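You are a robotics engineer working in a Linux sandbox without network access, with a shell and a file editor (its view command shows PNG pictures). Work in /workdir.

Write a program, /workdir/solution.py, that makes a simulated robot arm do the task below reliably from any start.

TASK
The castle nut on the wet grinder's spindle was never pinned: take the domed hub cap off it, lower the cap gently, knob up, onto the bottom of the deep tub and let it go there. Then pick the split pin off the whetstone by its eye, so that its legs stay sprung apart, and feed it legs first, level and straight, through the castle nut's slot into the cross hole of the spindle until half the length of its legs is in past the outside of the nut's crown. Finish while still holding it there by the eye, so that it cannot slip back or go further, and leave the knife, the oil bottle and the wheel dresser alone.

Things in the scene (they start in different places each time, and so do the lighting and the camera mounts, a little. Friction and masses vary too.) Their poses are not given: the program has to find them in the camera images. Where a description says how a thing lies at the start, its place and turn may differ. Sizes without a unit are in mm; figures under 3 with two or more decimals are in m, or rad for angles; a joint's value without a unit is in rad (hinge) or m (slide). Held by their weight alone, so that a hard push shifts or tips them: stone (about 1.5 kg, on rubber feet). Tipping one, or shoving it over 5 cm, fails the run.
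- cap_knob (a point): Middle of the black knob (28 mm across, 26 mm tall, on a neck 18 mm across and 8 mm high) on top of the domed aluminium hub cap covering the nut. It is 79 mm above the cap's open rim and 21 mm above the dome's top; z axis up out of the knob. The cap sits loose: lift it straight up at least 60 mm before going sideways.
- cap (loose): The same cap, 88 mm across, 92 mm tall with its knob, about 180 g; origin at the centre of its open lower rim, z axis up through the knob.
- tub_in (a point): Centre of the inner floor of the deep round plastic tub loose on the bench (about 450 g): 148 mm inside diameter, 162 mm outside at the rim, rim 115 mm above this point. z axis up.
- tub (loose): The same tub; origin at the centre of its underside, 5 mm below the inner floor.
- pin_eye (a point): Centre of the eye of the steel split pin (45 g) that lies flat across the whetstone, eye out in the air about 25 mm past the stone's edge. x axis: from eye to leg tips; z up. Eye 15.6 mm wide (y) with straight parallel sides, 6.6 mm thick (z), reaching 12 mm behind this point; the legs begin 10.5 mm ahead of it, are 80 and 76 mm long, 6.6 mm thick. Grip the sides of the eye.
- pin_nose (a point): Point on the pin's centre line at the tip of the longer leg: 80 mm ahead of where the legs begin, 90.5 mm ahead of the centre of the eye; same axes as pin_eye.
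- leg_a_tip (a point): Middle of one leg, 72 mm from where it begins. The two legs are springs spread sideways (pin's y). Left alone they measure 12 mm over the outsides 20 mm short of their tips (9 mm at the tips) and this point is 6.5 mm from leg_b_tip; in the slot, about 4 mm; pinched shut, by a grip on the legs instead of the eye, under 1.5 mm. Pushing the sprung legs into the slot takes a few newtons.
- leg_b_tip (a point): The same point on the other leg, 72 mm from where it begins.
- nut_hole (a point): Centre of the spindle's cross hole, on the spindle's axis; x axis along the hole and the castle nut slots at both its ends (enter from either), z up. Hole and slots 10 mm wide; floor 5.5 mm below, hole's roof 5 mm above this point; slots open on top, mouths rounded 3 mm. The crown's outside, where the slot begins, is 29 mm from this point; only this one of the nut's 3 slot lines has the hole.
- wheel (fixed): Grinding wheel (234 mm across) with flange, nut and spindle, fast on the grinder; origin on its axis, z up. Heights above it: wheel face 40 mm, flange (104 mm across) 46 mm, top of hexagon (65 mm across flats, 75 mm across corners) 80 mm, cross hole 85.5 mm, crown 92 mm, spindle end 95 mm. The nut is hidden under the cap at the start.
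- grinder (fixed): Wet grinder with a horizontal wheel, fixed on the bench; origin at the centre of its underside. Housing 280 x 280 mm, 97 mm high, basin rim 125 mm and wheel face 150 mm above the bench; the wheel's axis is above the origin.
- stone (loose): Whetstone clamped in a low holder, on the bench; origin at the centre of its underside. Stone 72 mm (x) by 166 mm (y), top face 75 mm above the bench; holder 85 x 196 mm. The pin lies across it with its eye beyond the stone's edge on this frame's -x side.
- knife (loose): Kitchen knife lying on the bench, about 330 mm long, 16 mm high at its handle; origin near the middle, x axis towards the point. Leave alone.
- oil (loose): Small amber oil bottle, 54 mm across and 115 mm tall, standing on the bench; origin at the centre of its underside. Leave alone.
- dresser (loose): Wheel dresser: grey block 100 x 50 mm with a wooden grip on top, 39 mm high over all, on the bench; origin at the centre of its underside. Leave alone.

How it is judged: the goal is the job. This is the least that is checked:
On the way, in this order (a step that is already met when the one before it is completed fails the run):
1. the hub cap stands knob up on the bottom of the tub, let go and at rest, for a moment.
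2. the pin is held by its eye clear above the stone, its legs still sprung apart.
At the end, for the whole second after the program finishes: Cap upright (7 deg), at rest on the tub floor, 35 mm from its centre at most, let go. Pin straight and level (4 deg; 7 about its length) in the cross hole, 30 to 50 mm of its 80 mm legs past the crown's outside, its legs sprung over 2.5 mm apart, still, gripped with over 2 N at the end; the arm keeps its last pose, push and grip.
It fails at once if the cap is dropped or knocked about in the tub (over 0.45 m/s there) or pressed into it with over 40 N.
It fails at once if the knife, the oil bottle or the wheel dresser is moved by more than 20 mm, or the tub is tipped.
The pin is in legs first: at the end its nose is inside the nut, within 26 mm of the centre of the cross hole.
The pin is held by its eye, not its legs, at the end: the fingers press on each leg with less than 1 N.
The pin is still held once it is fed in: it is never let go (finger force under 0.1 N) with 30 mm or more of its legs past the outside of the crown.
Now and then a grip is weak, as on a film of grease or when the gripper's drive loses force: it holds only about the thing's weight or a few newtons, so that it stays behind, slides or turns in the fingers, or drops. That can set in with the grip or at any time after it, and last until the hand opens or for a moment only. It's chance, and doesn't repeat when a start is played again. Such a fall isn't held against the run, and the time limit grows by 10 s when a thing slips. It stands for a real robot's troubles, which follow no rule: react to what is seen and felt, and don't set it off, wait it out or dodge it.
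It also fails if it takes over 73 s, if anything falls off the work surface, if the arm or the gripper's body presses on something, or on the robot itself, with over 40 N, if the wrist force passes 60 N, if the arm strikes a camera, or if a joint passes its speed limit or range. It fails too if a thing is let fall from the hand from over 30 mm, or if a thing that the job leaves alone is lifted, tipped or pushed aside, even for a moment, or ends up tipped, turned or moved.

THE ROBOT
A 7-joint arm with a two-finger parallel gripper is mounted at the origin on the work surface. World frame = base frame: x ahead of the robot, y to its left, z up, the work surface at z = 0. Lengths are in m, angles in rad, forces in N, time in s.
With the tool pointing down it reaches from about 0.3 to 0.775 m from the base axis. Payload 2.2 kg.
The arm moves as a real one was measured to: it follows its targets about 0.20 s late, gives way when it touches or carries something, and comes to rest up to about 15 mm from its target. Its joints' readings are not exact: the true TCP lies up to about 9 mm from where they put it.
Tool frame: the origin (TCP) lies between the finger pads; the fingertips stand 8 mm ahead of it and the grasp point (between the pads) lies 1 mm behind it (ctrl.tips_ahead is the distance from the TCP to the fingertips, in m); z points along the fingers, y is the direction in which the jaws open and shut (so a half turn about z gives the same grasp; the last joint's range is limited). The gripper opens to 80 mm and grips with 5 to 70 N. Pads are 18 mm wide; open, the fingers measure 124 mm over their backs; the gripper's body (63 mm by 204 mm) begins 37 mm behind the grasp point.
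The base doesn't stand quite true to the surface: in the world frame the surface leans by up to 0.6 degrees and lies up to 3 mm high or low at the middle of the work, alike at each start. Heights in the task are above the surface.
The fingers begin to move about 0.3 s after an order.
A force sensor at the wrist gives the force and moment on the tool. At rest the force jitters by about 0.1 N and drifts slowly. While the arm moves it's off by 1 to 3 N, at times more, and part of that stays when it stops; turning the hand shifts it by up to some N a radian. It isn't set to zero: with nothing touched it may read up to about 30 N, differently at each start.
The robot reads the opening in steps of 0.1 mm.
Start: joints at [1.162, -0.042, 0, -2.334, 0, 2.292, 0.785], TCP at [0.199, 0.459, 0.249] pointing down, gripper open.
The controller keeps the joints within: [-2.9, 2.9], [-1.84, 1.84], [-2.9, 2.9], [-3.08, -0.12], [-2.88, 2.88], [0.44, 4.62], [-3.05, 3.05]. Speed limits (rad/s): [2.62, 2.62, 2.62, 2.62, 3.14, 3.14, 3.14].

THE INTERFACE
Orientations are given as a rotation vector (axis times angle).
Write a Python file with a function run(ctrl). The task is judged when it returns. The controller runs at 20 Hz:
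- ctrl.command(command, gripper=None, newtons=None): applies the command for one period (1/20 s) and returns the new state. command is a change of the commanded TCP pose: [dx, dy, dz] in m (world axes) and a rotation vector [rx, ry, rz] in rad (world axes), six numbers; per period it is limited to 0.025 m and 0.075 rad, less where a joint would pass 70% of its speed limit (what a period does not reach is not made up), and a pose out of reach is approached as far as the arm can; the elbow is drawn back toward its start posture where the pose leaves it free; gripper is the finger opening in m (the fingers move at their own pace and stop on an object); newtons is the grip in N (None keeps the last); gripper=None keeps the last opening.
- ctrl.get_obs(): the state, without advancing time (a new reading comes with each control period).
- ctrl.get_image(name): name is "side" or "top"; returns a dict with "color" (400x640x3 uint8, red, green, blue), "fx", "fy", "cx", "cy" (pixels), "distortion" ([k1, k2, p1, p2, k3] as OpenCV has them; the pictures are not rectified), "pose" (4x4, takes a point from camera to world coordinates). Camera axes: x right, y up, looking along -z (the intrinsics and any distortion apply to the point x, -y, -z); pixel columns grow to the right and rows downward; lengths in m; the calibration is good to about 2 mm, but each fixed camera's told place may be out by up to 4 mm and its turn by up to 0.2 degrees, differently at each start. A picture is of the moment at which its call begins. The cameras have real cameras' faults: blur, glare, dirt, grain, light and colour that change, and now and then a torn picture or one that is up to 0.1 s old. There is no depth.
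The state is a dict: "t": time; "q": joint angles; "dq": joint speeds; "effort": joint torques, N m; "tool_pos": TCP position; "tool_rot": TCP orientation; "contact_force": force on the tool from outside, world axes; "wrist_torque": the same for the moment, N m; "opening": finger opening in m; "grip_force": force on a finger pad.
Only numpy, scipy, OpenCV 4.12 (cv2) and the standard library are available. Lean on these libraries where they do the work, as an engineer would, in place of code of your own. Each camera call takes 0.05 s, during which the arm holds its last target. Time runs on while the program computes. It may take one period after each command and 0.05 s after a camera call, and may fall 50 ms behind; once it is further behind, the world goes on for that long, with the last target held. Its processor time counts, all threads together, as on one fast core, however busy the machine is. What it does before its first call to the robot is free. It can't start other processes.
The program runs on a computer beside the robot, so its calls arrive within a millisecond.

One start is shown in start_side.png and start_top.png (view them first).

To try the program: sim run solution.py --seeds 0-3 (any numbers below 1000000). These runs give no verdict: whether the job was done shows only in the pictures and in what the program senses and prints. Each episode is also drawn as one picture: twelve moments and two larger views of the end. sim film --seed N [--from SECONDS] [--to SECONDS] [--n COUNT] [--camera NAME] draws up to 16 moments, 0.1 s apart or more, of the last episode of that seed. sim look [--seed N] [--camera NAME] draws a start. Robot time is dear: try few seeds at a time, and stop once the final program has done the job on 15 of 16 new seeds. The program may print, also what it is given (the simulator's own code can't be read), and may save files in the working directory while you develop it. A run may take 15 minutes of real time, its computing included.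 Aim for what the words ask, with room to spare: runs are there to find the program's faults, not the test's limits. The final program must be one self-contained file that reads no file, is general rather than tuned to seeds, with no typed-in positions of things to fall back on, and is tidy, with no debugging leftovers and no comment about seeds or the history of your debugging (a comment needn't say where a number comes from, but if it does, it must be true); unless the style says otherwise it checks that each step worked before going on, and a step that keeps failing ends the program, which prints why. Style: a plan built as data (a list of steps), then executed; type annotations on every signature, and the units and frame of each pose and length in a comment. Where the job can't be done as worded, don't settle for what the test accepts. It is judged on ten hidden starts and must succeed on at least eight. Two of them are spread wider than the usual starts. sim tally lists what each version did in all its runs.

View /workdir/start_side.png

View /workdir/start_top.png

```bash
cd /workdir; ls -la; sim --help; sim run --help; sim look --help; sim film --help; nproc; python3 -c "import cv2,scipy,numpy;print(cv2.__version__,scipy.__version__,numpy.__version__)"; python3 -c "import matplotlib"
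```

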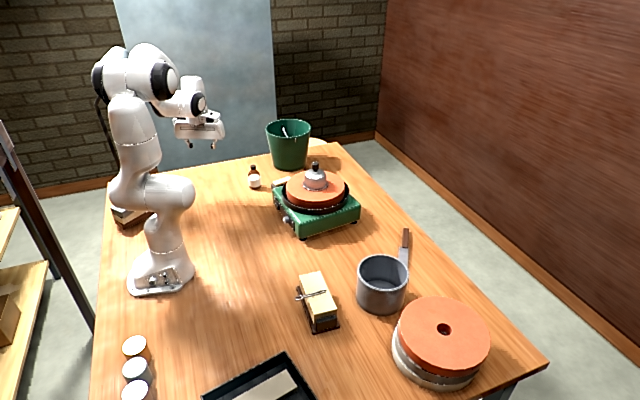

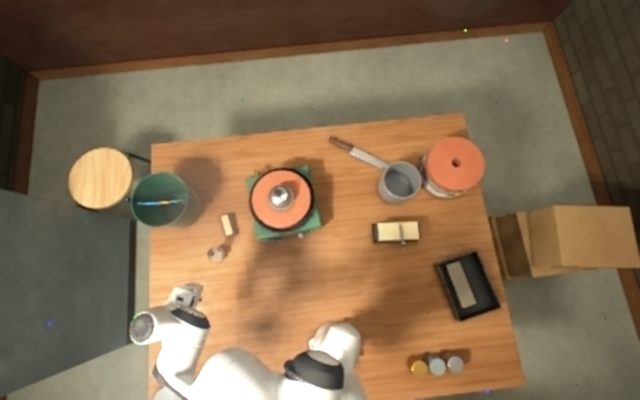

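```text
total 640
drwxr-xr-x  3 agent agent   4096 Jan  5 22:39 .
drwxr-xr-x 23 root  root    4096 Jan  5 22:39 ..
drwxr-xr-x  2 agent agent   4096 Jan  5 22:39 pics
-rw-r--r--  1 agent agent 370325 Jan  1  1970 start_side.png
-rw-r--r--  1 agent agent 267975 Jan  1  1970 start_top.png
usage: sim [-h] {run,look,film,tally} ...

positional arguments:
  {run,look,film,tally}

options:
  -h, --help            show this help message and exit
usage: sim run [-h] [--seeds SEEDS] [--film] program

positional arguments:
  program

options:
  -h, --help     show this help message and exit
  --seeds SEEDS
  --film
usage: sim look [-h] [--seed SEED] [--camera CAMERA]

options:
  -h, --help       show this help message and exit
  --seed SEED
  --camera CAMERA
usage: sim film [-h] [--seed SEED] [--from START] [--to STOP] [--n N]
                [--camera CAMERA]

options:
  -h, --help       show this help message and exit
  --seed SEED
  --from START
  --to STOP
  --n N
  --camera CAMERA
4
4.12.0 1.16.1 2.3.5
Traceback (most recent call last):
  File "<string>", line 1, in <module>
    import matplotlib
ModuleNotFoundError: No module named 'matplotlib'
```

```bash
cd /workdir; for s in 0 1 2 3; do sim look --seed $s; done; ls -la pics; sim tally
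```

```text
picture: /workdir/pics/look_1.png
picture: /workdir/pics/look_2.png
picture: /workdir/pics/look_3.png
picture: /workdir/pics/look_4.png
total 1524
drwxr-xr-x 2 agent agent   4096 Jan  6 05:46 .
drwxr-xr-x 3 agent agent   4096 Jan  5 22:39 ..
-rw-r--r-- 1 agent agent 396036 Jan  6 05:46 look_1.png
-rw-r--r-- 1 agent agent 346006 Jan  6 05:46 look_2.png
-rw-r--r-- 1 agent agent 384281 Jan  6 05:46 look_3.png
-rw-r--r-- 1 agent agent 419700 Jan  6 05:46 look_4.png
no runs yet
```

```bash
cd /workdir; mkdir -p data; cat > probe.py <<'E'
import numpy as np, pickle, time, os
def run(ctrl):
    o=ctrl.get_obs(); print(o, ctrl.tips_ahead, [a for a in dir(ctrl) if a[0]!='_'])
    ims={n:[ctrl.get_image(n) for _ in range(8)] for n in ('side','top')}
    for n in ims: print({k:v for k,v in ims[n][0].items() if k!='color'})
    k=int(abs(ims['top'][0]['pose'][0][3])*1e7)
    print('key',k)
    pickle.dump(ims,open(f'/workdir/data/start_{k}.pkl','wb'))
E
time sim run probe.py --seeds 0-5; ls data pics
python3 -c "
import cv2,numpy as np
a=[cv2.imread(f'pics/look_{i}.png') for i in range(1,5)];print(a[0].shape)
cv2.imwrite('v.png',np.vstack([np.hstack(a[:2]),np.hstack(a[2:])]))"
```

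View /workdir/v.png

```text
seed 0: ran (2.1 s)
  peaks (forces smoothed over 0.04 s; joint_speed as a share of its limit): {'wrist_N': 0.04, 'joint_speed': 0.0}
  printed:
    {'t': 0.0, 'q': array([ 1.16189808e+00, -4.22781144e-02,  1.03898312e-04, -2.33388034e+00,
           -1.32379086e-07,  2.29229504e+00,  7.85403805e-01]), 'dq': array([-0.00299215, -0.00134363, -0.00236223, -0.00030537,  0.00139472,
            0.00434041,  0.00046478]), 'effort': array([ 8.66348214e-02, -2.65060192e+01,  6.31716057e-02,  2.06853213e+01,
            4.70109949e-01,  2.24030590e+00,  7.05724103e-03]), 'tool_pos': array([0.19881371, 0.45894255, 0.24960937]), 'tool_rot': array([-2.62579125e+00, -1.72408189e+00, -9.13455313e-04]), 'contact_force': array([  5.13304406,   9.81301   , -16.43342939]), 'wrist_torque': array([ 0.24043834, -0.31123865, -0.11231772]), 'grip_force': 0.0, 'opening': 0.08046} 0.008 ['MotionError', 'command', 'get_image', 'get_obs', 'tips_ahead']
    {'fx': 392.82, 'fy': 392.22, 'cx': 321.86, 'cy': 203.25, 'distortion': array([-0.05363,  0.0599 ,  0.00045,  0.00134, -0.0205 ]), 'pose': array([[ 0.92516943,  0.22756467, -0.30376941,  0.10376176],
           [-0.37949044,  0.53990787, -0.75132317, -1.09830049],
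           [-0.00696711,  0.81037881,  0.58586487,  1.00644404],
           [ 0.        ,  0.        ,  0.        ,  1.        ]])}
    {'fx': 291.4111111111111, 'fy': 291.23333333333335, 'cx': 320.6222222222222, 'cy': 203.5888888888889, 'distortion': array([0., 0., 0., 0., 0.]), 'pose': array([[ 0.02296866,  0.97399095, -0.22541976,  0.2831812 ],
           [-0.99968185,  0.02472665,  0.00497821,  0.0071098 ],
           [ 0.0104226 ,  0.2252337 ,  0.97424902,  1.2773547 ],
           [ 0.        ,  0.        ,  0.        ,  1.        ]])}
    key 2831812
seed 1: ran (2.1 s)
  peaks (forces smoothed over 0.04 s; joint_speed as a share of its limit): {'wrist_N': 0.04, 'joint_speed': 0.0}
  printed:
    {'t': 0.0, 'q': array([ 1.16190053e+00, -4.22758754e-02,  1.00491037e-04, -2.33388277e+00,
            5.57797986e-07,  2.29230150e+00,  7.85398976e-01]), 'dq': array([-0.00254847, -0.00021685,  0.0034264 ,  0.0023194 ,  0.00177557,
            0.00203738,  0.00133402]), 'effort': array([ 8.80557864e-02, -2.64954459e+01,  6.82545905e-02,  2.06979076e+01,
            4.79528537e-01,  2.24436680e+00,  6.89169113e-03]), 'tool_pos': array([0.19881415, 0.45894257, 0.24960777]), 'tool_rot': array([-2.62578703e+00, -1.72408553e+00, -9.15237321e-04]), 'contact_force': array([ 1.4467598 , -9.39260366, -4.23859581]), 'wrist_torque': array([-0.10318274,  0.02989451, -0.11513837]), 'grip_force': 0.0, 'opening': 0.08046} 0.008 ['MotionError', 'command', 'get_image', 'get_obs', 'tips_ahead']
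    {'fx': 392.82, 'fy': 392.22, 'cx': 321.86, 'cy': 203.25, 'distortion': array([-0.05363,  0.0599 ,  0.00045,  0.00134, -0.0205 ]), 'pose': array([[ 0.93667458,  0.20457856, -0.2842329 ,  0.12019021],
           [-0.35019486,  0.54237507, -0.76367064, -1.10068599],
           [-0.0020698 ,  0.81484778,  0.5796713 ,  1.00206402],
           [ 0.        ,  0.        ,  0.        ,  1.        ]])}
    {'fx': 291.4111111111111, 'fy': 291.23333333333335, 'cx': 320.6222222222222, 'cy': 203.5888888888889, 'distortion': array([0., 0., 0., 0., 0.]), 'pose': array([[-0.10850137,  0.96671105, -0.23172656,  0.28503714],
           [-0.99407674, -0.10404821,  0.03139102,  0.02692436],
           [ 0.00623532,  0.23375996,  0.97227435,  1.26070544],
           [ 0.        ,  0.        ,  0.        ,  1.        ]])}
    key 2850371
seed 2: ran (2.1 s)
  peaks (forces smoothed over 0.04 s; joint_speed as a share of its limit): {'wrist_N': 0.04, 'joint_speed': 0.0}
  printed:
    {'t': 0.0, 'q': array([ 1.16190382e+00, -4.22757917e-02,  1.02062411e-04, -2.33388057e+00,
           -2.10035692e-06,  2.29230346e+00,  7.85400604e-01]), 'dq': array([ 0.00193327,  0.0009937 ,  0.0019688 , -0.0025173 ,  0.00140103,
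            0.00048926,  0.00039614]), 'effort': array([ 8.64440745e-02, -2.65051510e+01,  5.24519142e-02,  2.06852059e+01,
            4.73006626e-01,  2.24102350e+00, -4.37948601e-03]), 'tool_pos': array([0.19881269, 0.45894462, 0.24960885]), 'tool_rot': array([-2.62578229e+00, -1.72409179e+00, -9.22370829e-04]), 'contact_force': array([ -0.3842556 ,  -3.54827337, -14.11272462]), 'wrist_torque': array([ 0.13054686,  0.19302167, -0.05317755]), 'grip_force': 0.0, 'opening': 0.08046} 0.008 ['MotionError', 'command', 'get_image', 'get_obs', 'tips_ahead']
    {'fx': 392.82, 'fy': 392.22, 'cx': 321.86, 'cy': 203.25, 'distortion': array([-0.05363,  0.0599 ,  0.00045,  0.00134, -0.0205 ]), 'pose': array([[ 0.9348074 ,  0.1842819 , -0.30360387,  0.10462543],
           [-0.35429673,  0.54327484, -0.76113486, -1.09095845],
           [ 0.02467696,  0.81908036,  0.57314781,  1.00974899],
           [ 0.        ,  0.        ,  0.        ,  1.        ]])}
    {'fx': 291.4111111111111, 'fy': 291.23333333333335, 'cx': 320.6222222222222, 'cy': 203.5888888888889, 'distortion': array([0., 0., 0., 0., 0.]), 'pose': array([[ 1.33511386e-01,  9.64919823e-01, -2.26062922e-01,
             2.81104031e-01],
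           [-9.91024876e-01,  1.31522367e-01, -2.39073502e-02,
            -7.83640420e-04],
           [ 6.66365456e-03,  2.27225883e-01,  9.73819282e-01,
             1.25988944e+00],
           [ 0.00000000e+00,  0.00000000e+00,  0.00000000e+00,
             1.00000000e+00]])}
    key 2811040
seed 3: ran (2.1 s)
  peaks (forces smoothed over 0.04 s; joint_speed as a share of its limit): {'wrist_N': 0.04, 'joint_speed': 0.0}
  printed:
    {'t': 0.0, 'q': array([ 1.16190145e+00, -4.22762313e-02,  9.96221469e-05, -2.33388085e+00,
            3.84610072e-06,  2.29230021e+00,  7.85401374e-01]), 'dq': array([ 3.49527410e-04,  1.59251443e-03, -4.48217648e-04, -1.81087131e-03,
           -6.89198028e-05, -2.11174221e-03,  4.78881149e-07]), 'effort': array([ 9.71787595e-02, -2.65006358e+01,  5.79721328e-02,  2.06755498e+01,
            4.72731738e-01,  2.24716052e+00,  9.09839012e-03]), 'tool_pos': array([0.19881404, 0.4589432 , 0.24960867]), 'tool_rot': array([-2.62578871e+00, -1.72407814e+00, -9.14381693e-04]), 'contact_force': array([4.64321908, 0.01537236, 0.50011012]), 'wrist_torque': array([ 0.0015738 , -0.06512543, -0.03462446]), 'grip_force': 0.0, 'opening': 0.08046} 0.008 ['MotionError', 'command', 'get_image', 'get_obs', 'tips_ahead']
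    {'fx': 392.82, 'fy': 392.22, 'cx': 321.86, 'cy': 203.25, 'distortion': array([-0.05363,  0.0599 ,  0.00045,  0.00134, -0.0205 ]), 'pose': array([[ 0.94056496,  0.18683347, -0.28360326,  0.12123475],
           [-0.33927427,  0.55425409, -0.76006274, -1.08976258],
           [ 0.01518311,  0.81110767,  0.58469977,  0.99826589],
           [ 0.        ,  0.        ,  0.        ,  1.        ]])}
    {'fx': 291.4111111111111, 'fy': 291.23333333333335, 'cx': 320.6222222222222, 'cy': 203.5888888888889, 'distortion': array([0., 0., 0., 0., 0.]), 'pose': array([[ 1.46278135e-02,  9.82624367e-01, -1.85028052e-01,
             3.10195995e-01],
           [-9.99891526e-01,  1.46937246e-02, -1.01506198e-03,
            -4.20921831e-03],
           [ 1.72132659e-03,  1.85022829e-01,  9.82732715e-01,
             1.29328405e+00],
           [ 0.00000000e+00,  0.00000000e+00,  0.00000000e+00,
             1.00000000e+00]])}
    key 3101959
seed 4: ran (2.1 s)
  peaks (forces smoothed over 0.04 s; joint_speed as a share of its limit): {'wrist_N': 0.04, 'joint_speed': 0.0}
  printed:
    {'t': 0.0, 'q': array([ 1.16190110e+00, -4.22757725e-02,  1.01372490e-04, -2.33387889e+00,
            1.06745072e-06,  2.29230005e+00,  7.85396072e-01]), 'dq': array([-8.35316433e-04, -1.43441096e-03, -1.24237543e-03,  4.10197302e-04,
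            1.09473803e-03, -8.73425673e-04, -7.38780810e-06]), 'effort': array([ 9.02384972e-02, -2.65137081e+01,  5.41082952e-02,  2.06871450e+01,
            4.67921800e-01,  2.25494307e+00, -6.94087363e-03]), 'tool_pos': array([0.19881394, 0.45894402, 0.24960927]), 'tool_rot': array([-2.62578225e+00, -1.72408995e+00, -9.17996832e-04]), 'contact_force': array([-11.59453301,  -1.00071101,  -3.48937175]), 'wrist_torque': array([ 0.0179937 ,  0.35284109, -0.12917386]), 'grip_force': 0.0, 'opening': 0.08046} 0.008 ['MotionError', 'command', 'get_image', 'get_obs', 'tips_ahead']
    {'fx': 392.82, 'fy': 392.22, 'cx': 321.86, 'cy': 203.25, 'distortion': array([-0.05363,  0.0599 ,  0.00045,  0.00134, -0.0205 ]), 'pose': array([[ 0.91711967,  0.24246928, -0.31638608,  0.09682256],
           [-0.39845007,  0.53502305, -0.74497508, -1.08852821],
           [-0.01135972,  0.80929536,  0.58729207,  1.00000291],
           [ 0.        ,  0.        ,  0.        ,  1.        ]])}
    {'fx': 291.4111111111111, 'fy': 291.23333333333335, 'cx': 320.6222222222222, 'cy': 203.5888888888889, 'distortion': array([0., 0., 0., 0., 0.]), 'pose': array([[-2.83010942e-02,  9.73723473e-01, -2.25968243e-01,
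             3.01282527e-01],
           [-9.99599444e-01, -2.75635713e-02,  6.41887414e-03,
            -1.80184378e-03],
           [ 2.17166473e-05,  2.26059391e-01,  9.74113521e-01,
             1.28557198e+00],
           [ 0.00000000e+00,  0.00000000e+00,  0.00000000e+00,
             1.00000000e+00]])}
    key 3012825
seed 5: ran (2.1 s)
  peaks (forces smoothed over 0.04 s; joint_speed as a share of its limit): {'wrist_N': 0.04, 'joint_speed': 0.0}
  printed:
    {'t': 0.0, 'q': array([ 1.16190163e+00, -4.22783631e-02,  1.00737203e-04, -2.33388457e+00,
            1.53157752e-06,  2.29229698e+00,  7.85395332e-01]), 'dq': array([-0.00144625, -0.00277656,  0.00107317, -0.00035266,  0.00126846,
           -0.00409232, -0.0017665 ]), 'effort': array([ 9.46486063e-02, -2.65162761e+01,  6.37989187e-02,  2.06706830e+01,
            4.66013818e-01,  2.23839763e+00,  1.13720567e-02]), 'tool_pos': array([0.19881286, 0.45894153, 0.24960784]), 'tool_rot': array([-2.62578454e+00, -1.72409206e+00, -9.09581629e-04]), 'contact_force': array([  2.22361382, -11.53408495,  -2.26319377]), 'wrist_torque': array([-0.67646913, -0.22551077,  0.49678116]), 'grip_force': 0.0, 'opening': 0.08046} 0.008 ['MotionError', 'command', 'get_image', 'get_obs', 'tips_ahead']
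    {'fx': 392.82, 'fy': 392.22, 'cx': 321.86, 'cy': 203.25, 'distortion': array([-0.05363,  0.0599 ,  0.00045,  0.00134, -0.0205 ]), 'pose': array([[ 0.93483894,  0.21267816, -0.28433106,  0.11121301],
           [-0.35496572,  0.5401808 , -0.76302296, -1.1008249 ],
           [-0.00868814,  0.81423136,  0.58047551,  1.01923018],
           [ 0.        ,  0.        ,  0.        ,  1.        ]])}
    {'fx': 291.4111111111111, 'fy': 291.23333333333335, 'cx': 320.6222222222222, 'cy': 203.5888888888889, 'distortion': array([0., 0., 0., 0., 0.]), 'pose': array([[-0.03353751,  0.97575906, -0.21626254,  0.28779428],
           [-0.99942057, -0.03148429,  0.01293333,  0.00683398],
           [ 0.00581094,  0.21657098,  0.97624958,  1.29259501],
           [ 0.        ,  0.        ,  0.        ,  1.        ]])}
    key 2877942
6 run
data:
start_2811040.pkl
start_2831812.pkl
start_2850371.pkl
start_2877942.pkl
start_3012825.pkl
start_3101959.pkl

pics:
look_1.png
look_2.png
look_3.png
look_4.png
(400, 640, 3)

real	0m17.362s
user	0m0.027s
sys	0m0.012s
```

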